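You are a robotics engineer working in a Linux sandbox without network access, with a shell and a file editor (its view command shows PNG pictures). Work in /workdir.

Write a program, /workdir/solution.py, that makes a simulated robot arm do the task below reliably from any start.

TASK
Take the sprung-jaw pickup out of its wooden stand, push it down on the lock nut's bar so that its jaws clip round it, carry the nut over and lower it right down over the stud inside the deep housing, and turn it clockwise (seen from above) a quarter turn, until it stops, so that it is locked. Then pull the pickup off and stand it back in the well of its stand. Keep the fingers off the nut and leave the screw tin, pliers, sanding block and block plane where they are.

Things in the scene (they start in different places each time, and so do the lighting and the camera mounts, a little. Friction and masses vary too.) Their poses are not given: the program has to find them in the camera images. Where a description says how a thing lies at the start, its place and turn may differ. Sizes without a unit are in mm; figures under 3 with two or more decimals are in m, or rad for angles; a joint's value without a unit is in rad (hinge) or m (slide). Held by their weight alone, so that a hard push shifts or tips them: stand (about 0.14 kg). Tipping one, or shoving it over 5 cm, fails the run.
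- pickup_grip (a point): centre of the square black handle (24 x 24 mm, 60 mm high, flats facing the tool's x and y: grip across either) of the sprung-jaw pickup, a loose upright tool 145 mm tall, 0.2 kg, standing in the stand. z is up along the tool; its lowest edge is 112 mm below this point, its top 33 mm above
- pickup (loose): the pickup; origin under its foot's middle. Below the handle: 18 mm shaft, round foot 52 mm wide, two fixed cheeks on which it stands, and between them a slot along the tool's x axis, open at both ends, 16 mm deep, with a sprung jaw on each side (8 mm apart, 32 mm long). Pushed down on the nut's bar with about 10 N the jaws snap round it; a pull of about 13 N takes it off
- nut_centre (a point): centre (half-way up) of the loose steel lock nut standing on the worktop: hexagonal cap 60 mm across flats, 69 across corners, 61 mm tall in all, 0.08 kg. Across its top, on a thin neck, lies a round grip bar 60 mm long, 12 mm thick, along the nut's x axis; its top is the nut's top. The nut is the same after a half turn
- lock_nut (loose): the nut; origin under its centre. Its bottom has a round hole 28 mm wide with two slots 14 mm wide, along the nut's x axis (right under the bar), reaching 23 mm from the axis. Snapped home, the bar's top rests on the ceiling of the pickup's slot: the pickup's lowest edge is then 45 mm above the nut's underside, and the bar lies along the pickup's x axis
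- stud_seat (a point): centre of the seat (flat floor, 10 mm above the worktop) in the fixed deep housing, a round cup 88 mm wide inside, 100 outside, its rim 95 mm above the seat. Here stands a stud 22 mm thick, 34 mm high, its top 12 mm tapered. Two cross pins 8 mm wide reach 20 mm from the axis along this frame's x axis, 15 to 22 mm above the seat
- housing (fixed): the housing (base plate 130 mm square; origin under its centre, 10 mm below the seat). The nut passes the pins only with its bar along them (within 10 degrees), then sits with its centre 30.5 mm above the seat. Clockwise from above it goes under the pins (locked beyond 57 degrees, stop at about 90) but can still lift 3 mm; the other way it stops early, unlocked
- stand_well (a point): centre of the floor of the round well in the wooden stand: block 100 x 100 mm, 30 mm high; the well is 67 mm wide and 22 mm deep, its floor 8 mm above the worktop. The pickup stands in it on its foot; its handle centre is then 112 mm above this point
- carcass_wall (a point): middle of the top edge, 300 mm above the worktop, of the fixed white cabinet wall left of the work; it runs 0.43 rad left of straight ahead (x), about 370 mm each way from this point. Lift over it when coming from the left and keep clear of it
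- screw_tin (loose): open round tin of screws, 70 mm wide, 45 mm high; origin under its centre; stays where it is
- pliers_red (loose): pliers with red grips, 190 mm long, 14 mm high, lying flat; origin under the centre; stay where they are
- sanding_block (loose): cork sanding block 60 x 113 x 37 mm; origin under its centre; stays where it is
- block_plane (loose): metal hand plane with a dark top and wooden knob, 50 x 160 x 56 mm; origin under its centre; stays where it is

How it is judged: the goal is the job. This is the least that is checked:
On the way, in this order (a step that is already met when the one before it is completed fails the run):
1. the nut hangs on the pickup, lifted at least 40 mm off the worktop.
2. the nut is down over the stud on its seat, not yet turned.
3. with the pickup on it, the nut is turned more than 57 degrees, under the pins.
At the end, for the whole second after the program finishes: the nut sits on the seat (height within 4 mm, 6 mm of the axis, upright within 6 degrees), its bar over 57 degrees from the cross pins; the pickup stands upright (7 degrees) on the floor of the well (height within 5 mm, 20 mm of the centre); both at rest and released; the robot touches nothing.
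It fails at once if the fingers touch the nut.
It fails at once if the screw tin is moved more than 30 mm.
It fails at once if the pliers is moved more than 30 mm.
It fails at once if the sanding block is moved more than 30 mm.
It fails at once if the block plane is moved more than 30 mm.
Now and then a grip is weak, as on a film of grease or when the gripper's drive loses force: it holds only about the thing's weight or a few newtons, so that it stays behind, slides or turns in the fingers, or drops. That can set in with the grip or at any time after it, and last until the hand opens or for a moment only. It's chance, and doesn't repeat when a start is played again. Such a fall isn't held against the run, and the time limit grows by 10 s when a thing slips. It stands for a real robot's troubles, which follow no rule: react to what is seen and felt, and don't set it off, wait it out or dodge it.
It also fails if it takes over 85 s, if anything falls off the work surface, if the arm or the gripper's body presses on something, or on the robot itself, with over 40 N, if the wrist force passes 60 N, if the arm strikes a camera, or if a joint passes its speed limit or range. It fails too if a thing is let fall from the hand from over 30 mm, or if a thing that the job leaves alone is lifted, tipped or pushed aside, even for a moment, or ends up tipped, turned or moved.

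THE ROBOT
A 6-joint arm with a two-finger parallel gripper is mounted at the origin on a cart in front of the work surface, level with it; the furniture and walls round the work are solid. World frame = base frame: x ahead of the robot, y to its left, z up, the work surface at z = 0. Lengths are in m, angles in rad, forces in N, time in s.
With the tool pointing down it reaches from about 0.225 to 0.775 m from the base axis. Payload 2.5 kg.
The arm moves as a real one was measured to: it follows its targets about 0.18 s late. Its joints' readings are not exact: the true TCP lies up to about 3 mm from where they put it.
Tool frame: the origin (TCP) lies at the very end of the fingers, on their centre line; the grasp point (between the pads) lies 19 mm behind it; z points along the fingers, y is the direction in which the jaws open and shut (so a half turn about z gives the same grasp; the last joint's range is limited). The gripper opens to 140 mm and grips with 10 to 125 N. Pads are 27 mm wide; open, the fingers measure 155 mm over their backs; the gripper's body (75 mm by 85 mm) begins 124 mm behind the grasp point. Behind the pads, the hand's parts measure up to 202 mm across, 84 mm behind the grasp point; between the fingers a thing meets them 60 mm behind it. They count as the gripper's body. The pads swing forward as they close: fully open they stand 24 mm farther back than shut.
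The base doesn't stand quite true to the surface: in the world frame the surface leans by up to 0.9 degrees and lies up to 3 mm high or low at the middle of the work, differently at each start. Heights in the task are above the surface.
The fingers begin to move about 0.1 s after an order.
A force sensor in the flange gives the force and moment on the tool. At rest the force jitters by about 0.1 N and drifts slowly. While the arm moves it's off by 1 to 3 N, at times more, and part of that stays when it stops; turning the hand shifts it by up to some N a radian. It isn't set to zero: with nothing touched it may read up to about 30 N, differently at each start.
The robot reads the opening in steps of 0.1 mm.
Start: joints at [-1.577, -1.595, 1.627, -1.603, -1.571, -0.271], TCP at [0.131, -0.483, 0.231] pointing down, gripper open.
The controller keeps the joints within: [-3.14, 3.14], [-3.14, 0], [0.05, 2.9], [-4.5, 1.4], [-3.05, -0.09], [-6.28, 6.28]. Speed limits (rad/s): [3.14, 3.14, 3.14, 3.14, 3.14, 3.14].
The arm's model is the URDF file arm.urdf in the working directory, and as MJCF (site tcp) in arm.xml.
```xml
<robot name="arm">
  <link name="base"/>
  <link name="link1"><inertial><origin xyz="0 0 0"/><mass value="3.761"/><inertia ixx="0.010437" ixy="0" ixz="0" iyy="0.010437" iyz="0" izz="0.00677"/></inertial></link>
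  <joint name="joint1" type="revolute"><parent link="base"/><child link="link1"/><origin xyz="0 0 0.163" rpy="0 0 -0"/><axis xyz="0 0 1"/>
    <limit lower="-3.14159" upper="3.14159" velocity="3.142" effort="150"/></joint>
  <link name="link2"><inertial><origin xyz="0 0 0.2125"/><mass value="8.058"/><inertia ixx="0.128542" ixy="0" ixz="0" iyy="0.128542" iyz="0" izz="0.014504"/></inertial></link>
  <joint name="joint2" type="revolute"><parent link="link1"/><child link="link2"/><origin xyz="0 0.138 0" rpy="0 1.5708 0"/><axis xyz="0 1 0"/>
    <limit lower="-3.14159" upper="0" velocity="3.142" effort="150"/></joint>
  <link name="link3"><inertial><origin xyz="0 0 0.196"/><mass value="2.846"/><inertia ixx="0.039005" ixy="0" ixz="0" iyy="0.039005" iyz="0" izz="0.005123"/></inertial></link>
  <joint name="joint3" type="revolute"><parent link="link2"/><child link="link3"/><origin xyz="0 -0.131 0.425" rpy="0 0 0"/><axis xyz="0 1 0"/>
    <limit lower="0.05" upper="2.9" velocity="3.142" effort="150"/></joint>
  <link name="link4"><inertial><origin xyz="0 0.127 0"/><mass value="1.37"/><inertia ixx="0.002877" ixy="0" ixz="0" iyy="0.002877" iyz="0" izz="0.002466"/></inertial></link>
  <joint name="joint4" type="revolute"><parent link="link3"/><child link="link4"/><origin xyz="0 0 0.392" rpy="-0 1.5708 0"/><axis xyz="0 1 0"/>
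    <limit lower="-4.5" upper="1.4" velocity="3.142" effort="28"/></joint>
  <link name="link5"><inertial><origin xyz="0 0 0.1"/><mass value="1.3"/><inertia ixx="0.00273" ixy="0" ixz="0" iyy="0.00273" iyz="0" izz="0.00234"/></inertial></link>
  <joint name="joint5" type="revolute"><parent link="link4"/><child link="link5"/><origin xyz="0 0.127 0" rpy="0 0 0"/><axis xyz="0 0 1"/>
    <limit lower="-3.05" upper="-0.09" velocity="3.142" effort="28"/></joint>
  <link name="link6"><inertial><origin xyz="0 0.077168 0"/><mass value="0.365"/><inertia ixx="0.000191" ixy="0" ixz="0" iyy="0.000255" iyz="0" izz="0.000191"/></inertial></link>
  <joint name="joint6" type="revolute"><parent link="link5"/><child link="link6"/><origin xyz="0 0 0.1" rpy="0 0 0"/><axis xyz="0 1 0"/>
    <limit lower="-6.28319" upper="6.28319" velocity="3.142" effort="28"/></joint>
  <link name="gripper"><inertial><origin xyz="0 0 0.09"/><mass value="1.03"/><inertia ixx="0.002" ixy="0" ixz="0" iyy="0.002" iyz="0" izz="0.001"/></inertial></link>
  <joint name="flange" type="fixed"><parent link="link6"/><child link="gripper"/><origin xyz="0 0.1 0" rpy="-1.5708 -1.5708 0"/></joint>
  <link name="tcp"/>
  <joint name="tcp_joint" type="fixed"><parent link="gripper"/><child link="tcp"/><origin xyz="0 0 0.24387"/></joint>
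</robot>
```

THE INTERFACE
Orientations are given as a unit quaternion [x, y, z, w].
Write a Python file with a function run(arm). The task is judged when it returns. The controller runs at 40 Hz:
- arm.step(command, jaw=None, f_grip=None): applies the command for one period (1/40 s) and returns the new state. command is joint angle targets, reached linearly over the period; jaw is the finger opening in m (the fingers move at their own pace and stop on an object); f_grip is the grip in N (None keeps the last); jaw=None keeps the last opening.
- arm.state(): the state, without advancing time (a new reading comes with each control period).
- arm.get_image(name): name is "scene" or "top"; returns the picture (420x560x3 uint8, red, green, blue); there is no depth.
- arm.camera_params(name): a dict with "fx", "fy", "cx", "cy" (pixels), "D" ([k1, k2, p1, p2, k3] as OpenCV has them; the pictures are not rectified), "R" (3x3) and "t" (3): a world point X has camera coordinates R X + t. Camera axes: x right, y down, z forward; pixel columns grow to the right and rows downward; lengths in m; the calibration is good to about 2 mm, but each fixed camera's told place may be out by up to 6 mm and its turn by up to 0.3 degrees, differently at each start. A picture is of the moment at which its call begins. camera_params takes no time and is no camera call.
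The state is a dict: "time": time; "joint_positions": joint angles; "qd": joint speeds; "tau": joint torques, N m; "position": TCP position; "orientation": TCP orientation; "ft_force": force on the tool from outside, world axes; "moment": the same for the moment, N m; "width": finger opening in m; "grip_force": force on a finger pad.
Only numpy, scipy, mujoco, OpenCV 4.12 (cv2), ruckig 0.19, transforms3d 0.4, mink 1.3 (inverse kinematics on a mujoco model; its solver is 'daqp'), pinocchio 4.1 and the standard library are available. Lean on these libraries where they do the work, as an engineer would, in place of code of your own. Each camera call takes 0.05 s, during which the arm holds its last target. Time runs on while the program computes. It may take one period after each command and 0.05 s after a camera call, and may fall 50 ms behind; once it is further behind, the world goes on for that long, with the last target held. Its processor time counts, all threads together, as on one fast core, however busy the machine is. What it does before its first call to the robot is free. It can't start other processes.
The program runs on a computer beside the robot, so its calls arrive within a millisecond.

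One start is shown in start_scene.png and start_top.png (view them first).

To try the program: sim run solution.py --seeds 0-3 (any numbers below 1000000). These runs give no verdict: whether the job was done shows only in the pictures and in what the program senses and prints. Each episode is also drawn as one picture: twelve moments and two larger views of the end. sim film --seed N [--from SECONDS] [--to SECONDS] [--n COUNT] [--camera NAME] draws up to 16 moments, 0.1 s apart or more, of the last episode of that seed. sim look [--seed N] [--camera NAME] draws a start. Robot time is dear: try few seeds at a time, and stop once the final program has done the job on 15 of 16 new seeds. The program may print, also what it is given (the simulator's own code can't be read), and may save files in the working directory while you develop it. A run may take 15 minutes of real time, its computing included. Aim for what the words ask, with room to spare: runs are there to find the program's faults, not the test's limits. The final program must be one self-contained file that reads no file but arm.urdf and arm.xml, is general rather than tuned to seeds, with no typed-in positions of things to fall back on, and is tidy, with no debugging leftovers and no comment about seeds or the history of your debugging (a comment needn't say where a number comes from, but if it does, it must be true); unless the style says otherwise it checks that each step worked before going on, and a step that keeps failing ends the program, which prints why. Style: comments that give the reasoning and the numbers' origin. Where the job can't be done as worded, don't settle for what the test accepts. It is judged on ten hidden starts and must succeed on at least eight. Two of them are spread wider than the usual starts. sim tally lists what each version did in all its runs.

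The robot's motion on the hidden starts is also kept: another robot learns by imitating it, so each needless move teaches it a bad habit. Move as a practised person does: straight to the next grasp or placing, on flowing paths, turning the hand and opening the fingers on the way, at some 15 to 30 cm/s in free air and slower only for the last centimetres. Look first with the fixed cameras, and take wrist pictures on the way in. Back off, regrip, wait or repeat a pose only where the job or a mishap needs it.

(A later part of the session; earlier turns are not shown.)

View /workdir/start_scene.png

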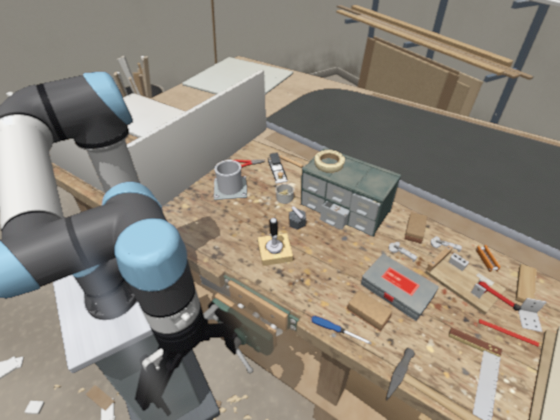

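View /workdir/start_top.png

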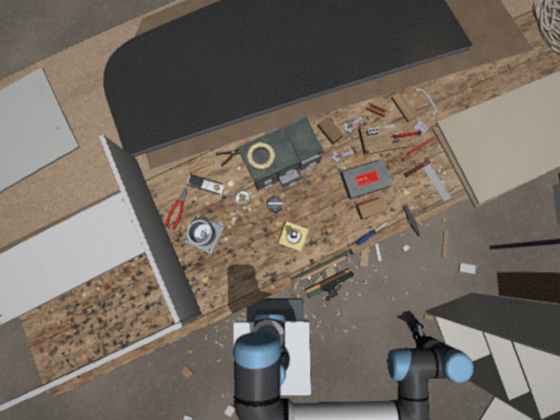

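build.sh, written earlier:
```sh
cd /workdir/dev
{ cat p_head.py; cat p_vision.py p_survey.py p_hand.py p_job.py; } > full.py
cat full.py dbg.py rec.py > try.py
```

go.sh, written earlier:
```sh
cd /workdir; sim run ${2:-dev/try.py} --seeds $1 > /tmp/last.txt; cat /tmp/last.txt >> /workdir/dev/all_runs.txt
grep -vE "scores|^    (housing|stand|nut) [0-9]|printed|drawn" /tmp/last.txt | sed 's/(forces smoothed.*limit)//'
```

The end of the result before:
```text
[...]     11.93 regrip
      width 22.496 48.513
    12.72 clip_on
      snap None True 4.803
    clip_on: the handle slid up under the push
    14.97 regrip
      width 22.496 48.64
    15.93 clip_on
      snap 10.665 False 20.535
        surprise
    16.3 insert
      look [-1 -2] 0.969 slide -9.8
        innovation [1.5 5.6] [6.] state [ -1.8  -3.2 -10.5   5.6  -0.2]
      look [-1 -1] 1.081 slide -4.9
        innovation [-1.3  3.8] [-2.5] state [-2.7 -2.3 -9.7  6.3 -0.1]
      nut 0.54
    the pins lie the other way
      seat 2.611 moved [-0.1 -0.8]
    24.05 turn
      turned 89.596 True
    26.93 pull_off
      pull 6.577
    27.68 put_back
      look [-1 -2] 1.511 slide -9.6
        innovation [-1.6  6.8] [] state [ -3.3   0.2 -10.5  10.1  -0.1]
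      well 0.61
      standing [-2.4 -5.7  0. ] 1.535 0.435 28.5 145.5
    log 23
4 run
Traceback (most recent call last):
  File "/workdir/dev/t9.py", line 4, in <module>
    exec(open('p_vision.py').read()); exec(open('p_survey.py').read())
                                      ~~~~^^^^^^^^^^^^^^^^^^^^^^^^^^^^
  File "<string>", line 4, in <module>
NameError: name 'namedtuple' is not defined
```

```bash
cd /workdir/dev && ls && wc -l p_*.py && cat p_head.py p_vision.py
```

```bash
cd /workdir/dev && cat p_survey.py p_hand.py
```

```bash
cd /workdir/dev && cat p_job.py
```

```bash
cd /workdir/dev && cat build.sh go.sh dbg.py rec.py looks.py plot.py; tail -120 all_runs.txt
```

```text
all_runs.txt
build.sh
dbg.py
e1.py
e1_body.py
e2.py
ed.py
fit.py
full.py
go.sh
grab.py
looks.py
mot.py
p_hand.py
p_head.py
p_held.py
p_held2.py
p_job.py
p_job0.py
p_survey.py
p_vision.py
plot.py
q.py
queue
rec.py
rough.py
t1.py
t10.py
t11.py
t12.py
t13.py
t14.py
t15.py
t16.py
t17.py
t18.py
t19.py
t2.py
t3.py
t4.py
t5.py
t6.py
t7.py
t8.py
t9.py
taken
try.py
util.py
vis.py
  192 p_hand.py
   15 p_head.py
   31 p_held.py
   31 p_held2.py
  483 p_job.py
   67 p_job0.py
  116 p_survey.py
  429 p_vision.py
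 1364 total
"""Lock a bayonet nut onto its stud in a deep housing, using a sprung-jaw pickup.

1. Both fixed cameras are searched for the housing, the stand and the nut. Shape models are fitted to
   the pictures, and one least-squares fit reconciles the two cameras.
2. The cameras and the arm disagree by several mm, so the held pickup is looked at on the way to each
   placing, and a small Kalman filter (Foot) merges these looks with the heights found by touch.
3. The last centimetres of each placing are felt, yielding sideways.
4. Every step checks its result. Job records what has been achieved, so after a slip or a miss the
   work resumes from there; a step that keeps failing ends the program with the reason.

Lengths are in m, forces in N, and angles in rad unless a comment says degrees.
"""
from collections import Counter, deque, namedtuple
from contextlib import suppress

import cv2
import mink
import mujoco
import numpy as np
from ruckig import InputParameter, OutputParameter, Result, Ruckig, Synchronization
from scipy.optimize import least_squares
from scipy.spatial.transform import Rotation

cv2.setNumThreads(1)  # the processor time of all threads counts, so more of them gain nothing

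# ---------------------------------------------------------------- sizes, from the task text
WELL_FLOOR = 0.008       # above the worktop
STAND_TOP = 0.030
SEAT = 0.010
RIM = 0.105
NUT_TOP = 0.061
SNAPPED = 0.045          # pickup's lowest edge above the nut's underside, when clipped on
HANDLE_WIDTH = 0.024
HANDLE_CENTRE = 0.112    # above the pickup's lowest edge
PICKUP_TOP = 0.145
GRASP_DEPTH = 0.019      # grasp point behind the TCP
HANG = HANDLE_CENTRE - GRASP_DEPTH  # pickup's lowest edge below the TCP
QUARTER = np.pi / 2
UP = np.array([0.0, 0.0, 1.0])


class Failure(Exception):
    """The job cannot go on; the message says why."""


class Mishap(Exception):
    """A step went wrong in a way that a look and another try may mend."""


class Dropped(Mishap):
    """The fingers have shut on nothing."""


class Weakened(Mishap):
    """The force on the pads fell away during a move, which was therefore stopped."""


def rot_z(angle):
    c, s = np.cos(angle), np.sin(angle)
    return np.array([[c, -s, 0], [s, c, 0], [0, 0, 1]])


def nearest(angle, reference, period):
    """The equivalent of `angle`, which repeats every `period`, closest to `reference`."""
    return reference + (angle - reference + period / 2) % period - period / 2


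# ---------------------------------------------------------------- shape models
def ring(radius, corners, phase=0.0):
    a = phase + 2 * np.pi * np.arange(corners) / corners
    return radius * np.c_[np.cos(a), np.sin(a)]


def disc(diameter):
    return ring(diameter / 2, 24 if diameter > 0.03 else 12)


def box(x, y, y_centre=0.0):
    return np.array([[1, 1], [-1, 1], [-1, -1], [1, -1]]) * [x / 2, y / 2] + [0, y_centre]


def turned(outline, angle):
    return outline @ rot_z(angle)[:2, :2].T


def prism(outline, z0, z1, shades=6, rotation=np.eye(3), centre=np.zeros(3)):
    """Corners, faces, face normals and a colour number per face.

    The sides share `shades` colours; with shades=0 the whole prism has a single one.
    """
    n = len(outline)
    corners = np.r_[np.c_[outline, np.full(n, z0)], np.c_[outline, np.full(n, z1)]]
    edge = np.roll(outline, -1, 0) - outline
    normals = np.r_[[-UP, UP], np.c_[edge[:, 1], -edge[:, 0], np.zeros(n)]]
    faces = [np.arange(n), n + np.arange(n)]
    faces += [np.array([i, (i + 1) % n, n + (i + 1) % n, n + i]) for i in range(n)]
    colours = np.r_[0, 1, 2 + np.arange(n) * shades // n] if shades else np.zeros(n + 2, int)
    return corners @ rotation.T + centre, faces, normals @ rotation.T, colours


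class Shape:
    """A stack of convex prisms that can be painted into a picture, far faces first."""

    def __init__(self, *prisms):
        self.faces, self.labels = [], []
        first_corner, self.label_count = 0, 0
        for corners, faces, _, colours in prisms:
            self.faces += [f + first_corner for f in faces]
            self.labels += (colours + self.label_count + 1).tolist()
            first_corner += len(corners)
            self.label_count += int(colours.max()) + 1
        self.corners = np.vstack([p[0] for p in prisms])
        self.normals = np.vstack([p[2] for p in prisms])
        self.anchors = self.corners[[f[0] for f in self.faces]]
        self.middles = np.vstack([np.tile(p[0].mean(0), (len(p[1]), 1)) for p in prisms])

    def paint(self, canvas, pixels, eye, first_label):
        """`pixels`: the corners on the canvas in 1/16 px; `eye`: the camera in the shape's frame."""
        seen = np.flatnonzero(((eye - self.anchors) * self.normals).sum(1) > 0)
        distance = np.linalg.norm(self.middles[seen] - eye, axis=1)
        for f in seen[np.lexsort((-distance, self.middles[seen, 2] * np.sign(eye[2])))]:
            cv2.fillConvexPoly(canvas, pixels[self.faces[f]], first_label + self.labels[f], cv2.LINE_8, 4)

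    def at(self, position, yaw):
        """This shape standing upright, as a (shape, rotation, position) body."""
        return self, rot_z(yaw), np.asarray(position, float)


# Sizes that the task does not give (cap height, plate, foot, cheeks, collar, bevel, top button) were
# estimated from camera pictures; so were the departures of a mm or so from those it does give.
HEXAGON = ring(0.0346, 6, np.pi / 6)
NUT = Shape(prism(HEXAGON, 0, 0.042, 1),
            prism(ring(0.0062, 8, np.pi / 8), -0.03, 0.03, 1, np.eye(3)[[2, 0, 1]], 0.055 * UP))
HOUSING = Shape(prism(box(0.13, 0.13), 0, 0.009, 4), prism(disc(0.1015), 0.009, RIM),
                prism(disc(0.0865), RIM, RIM, 0))
STAND = Shape(prism(box(0.1, 0.1), 0, STAND_TOP, 4), prism(disc(0.067), STAND_TOP, STAND_TOP, 0))
JAW_PARTS = (prism(box(0.032, 0.003, 0.0195), 0, 0.016, 0), prism(box(0.032, 0.003, -0.0195), 0, 0.016, 0),
             prism(box(0.032, 0.02), 0.002, 0.016, 0))
FOOT_PART = prism(disc(0.0515), 0.016, 0.026)
SHAFT_PARTS = (prism(disc(0.018), 0.026, 0.078, 3), prism(disc(0.023), 0.078, 0.082, 0))
BEVELLED = np.vstack([turned(np.array([[0.0115, 0.009], [0.009, 0.0115]]), k * QUARTER) for k in range(4)])
HANDLE_PARTS = (prism(BEVELLED, 0.082, 0.142, 0), prism(disc(0.016), 0.142, PICKUP_TOP, 0))
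PICKUP = Shape(*JAW_PARTS, FOOT_PART, *SHAFT_PARTS, *HANDLE_PARTS)
PICKUP_SUNK = Shape(prism(disc(0.0515), 0.02, 0.026), *SHAFT_PARTS, *HANDLE_PARTS)  # jaws hidden
PICKUP_BELOW_HAND = Shape(*JAW_PARTS, FOOT_PART, *SHAFT_PARTS)
HANDLE = Shape(prism(BEVELLED, 0.082, 0.11, 0))  # its lower half
FINGERS = Shape(prism(box(0.03, 0.044), 0.084, 0.16, 0))  # only to mask what they hide


# ---------------------------------------------------------------- cameras and model fitting
class Camera:
    def __init__(self, params, error=np.zeros(6)):
        """`error`: correction of the told place (3) and turn (3), in world axes."""
        self.params = params
        told = np.asarray(params["R"])
        self.centre = -told.T @ params["t"] + error[:3]
        self.rotation = told @ cv2.Rodrigues(error[3:])[0]
        self.focal = np.array([params["fx"], params["fy"]])
        self.principal = np.array([params["cx"], params["cy"]])

    def project(self, points):
        k1, k2, p1, p2, k3 = self.params["D"]
        local = (points - self.centre) @ self.rotation.T
        p = local[..., :2] / local[..., 2:]
        r2 = (p * p).sum(-1, keepdims=True)
        tangential = np.array([p2, p1])
        scale = 1 + r2 * (k1 + r2 * (k2 + r2 * k3)) + 2 * (p @ tangential)[..., None]
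        return (p * scale + r2 * tangential) * self.focal + self.principal

    def level_shift(self, point, pixels):
        """The level displacement of `point` that moves its image by `pixels`."""
        jacobian = (self.project(point + 1e-3 * np.eye(3)[:2]) - self.project(point)).T / 1e-3
        return np.r_[np.linalg.solve(jacobian, pixels), 0]


def edge_directions(picture, floor):
    """Per pixel, cosine and sine of twice the gradient's angle, fading for gradients under `floor`.

    This ignores which side of an edge is brighter and averages to zero on wood grain.
    """
    gx, gy = (np.atleast_3d(cv2.Sobel(picture, -1, i, 1 - i, scale=1 / 8)) for i in (1, 0))
    xx, yy, xy = (np.einsum("ijk,ijk->ij", a, b) for a, b in ((gx, gx), (gy, gy), (gx, gy)))
    return np.dstack([xx - yy, 2 * xy]) / (xx + yy + floor ** 2)[..., None]


def redness(picture):
    """About 0.2 on wood and 0 on metal, in light and shadow alike."""
    red, blue = picture[..., 0], picture[..., 2]
    return (red - blue) / (red + blue + 1)


def greyness(picture):
    return np.clip(1.5 - 7 * redness(picture), 0, 1)


class Patch:
    """The part of a picture round some bodies, to which drawings of them are compared.

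    A pixel covers 3 to 4 mm, so poses have to be read to a fraction of one: the bodies are drawn
    finer than the picture and blurred like it. Colours and light vary, so each face's colour is
    solved for rather than known.
    """
    FINE = 4
    # Blur with a slight sharpening halo, in linear light; fitted to pictures of both cameras.
    BLUR = 1.8 * cv2.getGaussianKernel(7, 0.8) - 0.8 * cv2.getGaussianKernel(7, 1.5)
    # Hue counts 2.8 times and brightness 0.4 times, because shadows change only the latter.
    EMPHASIS = 2.8 * np.eye(3) - 0.8
    OUTLIER = 40.0  # colour error (of 255) beyond which a pixel counts for less and less

    def __init__(self, camera, picture, bodies, margin=4, hidden_by=()):
        pixels = np.vstack([camera.project(s.corners @ r.T + t) for s, r, t in bodies])
        size = np.array(picture.shape[1::-1])
        self.origin = np.clip(pixels.min(0) - margin, 0, size - 2 * margin - 2).astype(int)
        end = np.clip(pixels.max(0) + margin + 2, self.origin + 2 * margin + 2, size).astype(int)
        self.camera = camera
        self.window = np.s_[self.origin[1]:end[1], self.origin[0]:end[0]]
        self.picture = self.cut(picture)
        self.light = cv2.transform(255 * (self.picture / 255) ** 2.2, self.EMPHASIS)
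        self.size = self.picture.shape[:2]
        rows, columns = np.indices(np.multiply(self.size, self.FINE)) // self.FINE
        self.cell = (rows * self.size[1] + columns).ravel()
        self.visible = np.clip(1 - 3 * self.silhouette(hidden_by), 0, 1)

    def cut(self, picture):
        return picture[self.window].astype(np.float32)

    def draw(self, bodies):
        """Face labels on the fine grid; 0 is the background."""
        canvas = np.zeros(np.multiply(self.size, self.FINE), np.uint8)
        first_label = 0
        for shape, rotation, position in bodies:
            pixels = self.camera.project(shape.corners @ rotation.T + position) - self.origin
            pixels = np.rint(((pixels + 0.5) * self.FINE - 0.5) * 16).astype(np.int32)
            shape.paint(canvas, pixels, (self.camera.centre - position) @ rotation, first_label)
            first_label += shape.label_count
        return canvas

    def coverage(self, labels, count):
        """Share of each pixel's light that comes from each label."""
        share = np.bincount(self.cell * count + labels.ravel(), minlength=self.size[0] * self.size[1] * count)
        share = share.astype(np.float32).reshape(*self.size, count) / self.FINE ** 2
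        return cv2.sepFilter2D(share, -1, self.BLUR, self.BLUR).reshape(share.shape)

    def silhouette(self, bodies):
        return np.clip(self.coverage(self.draw(bodies) > 0, 2)[..., 1], 0, 1)

    def explain(self, bodies):
        """Colour the drawing to suit the picture. Returns the error left, and a function that
        draws other poses in the same colours and returns the change."""
        labels = self.draw(bodies)
        used = np.flatnonzero(np.bincount(labels.ravel()))
        index = np.zeros(256, np.intp)
        index[used] = np.arange(len(used))
        cover = self.coverage(index[labels], len(used))
        a, light = cover.reshape(-1, len(used)), self.light.reshape(-1, 3)
        weighted = a * self.visible.reshape(-1, 1)
        # Slivers of faces are held near the mean colour under them, or they would take any colour.
        positive = np.maximum(weighted, 0)
        mean = positive.T @ light / (positive.sum(0)[:, None] + 1e-3)
        colours = np.linalg.solve(weighted.T @ a + 0.3 * np.eye(len(used)), weighted.T @ light + 0.3 * mean)
        colours = colours.astype(np.float32)
        # Large faces and the background may also vary locally: shadows, grain, other things.
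        flat_error = self.light - cover @ colours
        pure = cv2.erode((cover > 0.7).astype(np.uint8), None).reshape(cover.shape) * self.visible[..., None]
        local = []
        for k in np.flatnonzero(pure.sum((0, 1)) > 1):
            spread = cv2.GaussianBlur(np.dstack([flat_error * pure[..., [k]], pure[..., k]]), (9, 9), 1.5)
            local.append((k, spread[..., :3] / (spread[..., 3:] + 0.02)))

        def colour(share):
            return share @ colours + sum(share[..., [k]] * field for k, field in local)

        def change(moved):
            return colour(self.coverage(index[self.draw(moved)], len(used)) - cover)

        return self.light - colour(cover), change

    def misfit(self, bodies):
        error, _ = self.explain(bodies)
        return (self.visible * np.log1p((error ** 2).sum(2) / self.OUTLIER ** 2)).sum()

    def preference(self, first, second):
        """Which of two metal silhouettes suits the wood behind better: up to 1 for `first`, -1 for `second`."""
        a, b, red = self.silhouette(first), self.silhouette(second), redness(self.picture)
        differ = np.abs(a - b) > 0.02
        around = (cv2.dilate(np.abs(a - b), np.ones((7, 7))) > 0.3) & (np.maximum(a, b) < 0.03)
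        metal, wood = np.median(red[np.minimum(a, b) > 0.95]), np.median(red[around])
        share = np.clip((wood - red) / max(wood - metal, 0.05), 0, 1)
        return np.corrcoef((a - b)[differ], (share - (a + b) / 2)[differ])[0, 1]

    def fit(self, model, start, steps, rounds=10):
        """Robust Gauss-Newton on the parameters of `model` (parameters -> bodies).

        `steps` should each move the outline by about a third of a pixel.
        """
        p, steps = np.array(start, float), np.asarray(steps)
        for k in range(rounds):
            error, change = self.explain(model(p))
            side = (-1) ** k  # alternating one-sided differences leave no bias
            jacobian = np.array([side * change(model(p + side * d)).ravel() for d in np.diag(steps)])
            weighted = jacobian * np.repeat(self.visible / (1 + (error ** 2).sum(2) / self.OUTLIER ** 2), 3)
            update = np.linalg.solve(weighted @ jacobian.T + 200 * np.eye(len(p)), weighted @ error.ravel())
            p += np.clip(1.3 * update, -3, 3) * steps  # local colours hide part of the error, hence 1.3
        return p

    def match(self, bodies, reach):
        """Whole-pixel shift (up to `reach`) that best lays the silhouette on edges, and how well, up to 1."""
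        template = edge_directions(self.silhouette(bodies), 0.15) * self.visible[..., None]
        template = template[reach:-reach, reach:-reach]
        score = cv2.matchTemplate(edge_directions(self.picture, 10.0), template, cv2.TM_CCORR)
        row, column = np.unravel_index(score.argmax(), score.shape)
        return np.array([column, row]) - reach, score.max() / (np.linalg.norm(template, axis=2).sum() + 1e-6)


def locate(camera, picture, model, start, steps, reach, hidden_by=()):
    """Fit `model`, whose first parameters are x and y, up to `reach` pixels from `start`.

    Returns the parameters, the score of the outline match (0.3 to 0.75 for a true one) and the patch.
    """
    p = np.array(start, float)
    shift, score = Patch(camera, picture, model(p), reach + 3, hidden_by).match(model(p), reach)
    shape, rotation, position = model(p)[0]
    p[:2] += camera.level_shift(position + rotation @ shape.corners.mean(0), shift)[:2]
    patch = Patch(camera, picture, model(p), 4, hidden_by)
    return patch.fit(model, p, steps), score, patch


def match_pickup(camera, picture, background, foot, yaw, with_nut, reach=4, slide=0.07):
    """Where the upright pickup shows, within about `reach` pixels of `foot` or up to `slide` below it.

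    Outlines alone are fooled by the clutter behind, so colour counts too: black where the handle
    should be, and grey that is not in `background` where the metal should be.
    Returns the shift in pixels and a score (mostly 1 to 1.8 for a true match).
    """
    handle, metal = [HANDLE.at(foot, yaw)], [PICKUP_BELOW_HAND.at(foot, yaw)]
    bodies = ([NUT.at(foot - SNAPPED * UP, yaw)] if with_nut else []) + metal + handle
    patch = Patch(camera, picture, bodies + [(s, r, t - slide * UP) for s, r, t in bodies], reach + 3)
    red, green = redness(patch.picture), patch.picture[..., 1]
    black = np.clip(1.5 - (green - np.percentile(green, 1)) / 30, 0, 1)
    grey = np.clip(1.5 - 8 * red, 0, 1)
    new_grey = grey * np.clip((redness(patch.cut(background)) - red) / 0.1, 0, 1) - (1 - grey)
    features = np.dstack([new_grey, black, edge_directions(patch.picture, 10.0)])

    on_handle, on_all = patch.silhouette(handle), patch.silhouette(bodies)
    on_metal, on_grey = patch.silhouette(metal + handle) - on_handle, on_all - on_handle
    outline = edge_directions(on_all, 0.15) * (1 - cv2.dilate(on_handle, np.ones((5, 5))))[..., None]
    template = np.dstack([on_grey / on_grey.sum(), on_handle / on_handle.sum() / 2 - on_metal / on_metal.sum(),
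                          outline / np.linalg.norm(outline, axis=2).sum()])
    x, y, w, h = cv2.boundingRect((on_all > 0.02).astype(np.uint8))
    score = cv2.matchTemplate(features.astype(np.float32), template[y:y + h, x:x + w].astype(np.float32),
                              cv2.TM_CCORR)
    row, column = np.unravel_index(score.argmax(), score.shape)
    return np.array([column - x, row - y]), score.max()


# ---------------------------------------------------------------- searching the worktop
CELL = 0.004  # about one pixel of the top camera
GRID_X, GRID_Y = np.meshgrid(np.arange(0.16, 0.86, CELL), np.arange(-0.58, 0.58, CELL), indexing="ij")


class PlanView:
    """A picture laid onto a level plane, to score outlines at every grid point at once."""
    BORDER = 24

    def __init__(self, camera, picture, height):
        x, y = GRID_X[::2, ::2], GRID_Y[::2, ::2]
        pixels = camera.project(np.dstack([x, y, np.full_like(x, height)])).astype(np.float32)
        pixels = cv2.warpAffine(pixels, 2.0 * np.eye(2, 3), GRID_X.shape[::-1], borderMode=cv2.BORDER_REPLICATE)
        plan = cv2.remap(picture, pixels, None, cv2.INTER_LINEAR)
        self.cos, self.sin = (np.pad(c, self.BORDER) for c in cv2.split(edge_directions(plan, 12.0)))
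        self.grey = np.pad(greyness(plan), self.BORDER)
        self.brightness = np.pad(np.log(plan[..., 1] + 10), self.BORDER)

    def mean(self, field, points):
        """Mean of `field` over `points`, taken relative to each grid point."""
        rows, columns = GRID_X.shape
        total = np.zeros((rows, columns), np.float32)
        for i, j in np.rint(points / CELL).astype(int) + self.BORDER:
            total += field[i:i + rows, j:j + columns]
        return total / len(points)

    def outline(self, polygon):
        total, count = 0, 0
        for a, side in zip(polygon, np.roll(polygon, -1, 0) - polygon):
            n = max(1, round(np.linalg.norm(side) / (3 * CELL)))
            angle = 2 * np.arctan2(side[1], side[0])
            across = cv2.addWeighted(self.cos, np.cos(angle), self.sin, -np.sin(angle), 0)
            total = total + n * self.mean(across, a + np.outer((np.arange(n) + 0.5) / n, side))
            count += n
        return total / count


def best_place(name, score_at_yaw, period, score, least, taken):
    """Grid search over x, y and yaw, away from the (position, radius) discs `taken`.

    The callers set `least` to about two thirds of what true finds score.
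    """
    yaws = np.arange(-period / 2, period / 2 - 1e-6, np.radians(10))
    turning = np.array([score_at_yaw(yaw) for yaw in yaws])
    total = turning.max(0) + score
    for position, radius in taken:
        total[np.hypot(GRID_X - position[0], GRID_Y - position[1]) < radius] = 0
    i, j = np.unravel_index(total.argmax(), total.shape)
    DEBUG(name, total[i, j], np.where(np.hypot(GRID_X - GRID_X[i, j], GRID_Y - GRID_Y[i, j]) > .04, total, 0).max())
    if total[i, j] < least:
        raise Failure(f"cannot find the {name}")
    return np.array([GRID_X[i, j], GRID_Y[i, j], yaws[turning[:, i, j].argmax()]])


def circles_in_both(top, scene, *circles):
    """The two cameras may disagree by some 15 mm, so the scene's score is spread that far."""
    in_top, in_scene = (sum(view.outline(c) for c in circles) for view in (top, scene))
    return in_top + cv2.dilate(in_scene, np.ones((9, 9), np.uint8))


def find_housing(cameras, pictures):
    """A grey ring at rim height over a 130 mm square."""
    plate = PlanView(cameras["top"], pictures["top"], SEAT)
    top, scene = (PlanView(cameras[n], pictures[n], RIM) for n in ("top", "scene"))
    rim = circles_in_both(top, scene, ring(0.05, 20), ring(0.043, 20)) + top.mean(top.grey, ring(0.04, 8))
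    return best_place("housing", lambda yaw: plate.outline(turned(box(0.13, 0.13), yaw)), QUARTER, rim / 2, 1.6, [])


def find_stand(cameras, pictures, taken):
    """A wooden 100 mm square with the pickup's grey foot in its middle."""
    top, scene = (PlanView(cameras[n], pictures[n], STAND_TOP) for n in ("top", "scene"))
    foot = circles_in_both(top, scene, ring(0.026, 12))
    foot += top.mean(top.grey, ring(0.018, 8)) - top.mean(top.grey, ring(0.043, 12))
    return best_place("stand", lambda yaw: top.outline(turned(box(0.1, 0.1), yaw)), QUARTER, foot / 2, 1.0, taken)


def find_nut(cameras, pictures, taken):
    """A grey hexagon on wood, crossed by a brighter bar (which tells it from the screw tin)."""
    top = PlanView(cameras["top"], pictures["top"], 0.05)
    along = np.c_[np.linspace(-0.02, 0.02, 6), np.zeros(6)]
    beside = np.r_[along + [0, 0.011], along - [0, 0.011]]

    def score(yaw):
        bar = top.mean(top.brightness, turned(along, yaw)) - top.mean(top.brightness, turned(beside, yaw))
        edges = top.outline(turned(HEXAGON, yaw)) + top.outline(turned(box(0.06, 0.01), yaw))
        return edges + np.minimum(2 * bar, 0.6)

    blob = top.mean(top.grey, ring(0.022, 8)) - top.mean(top.grey, ring(0.048, 12)) / 2
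    return best_place("nut", score, np.pi, blob, 1.8, taken)
```

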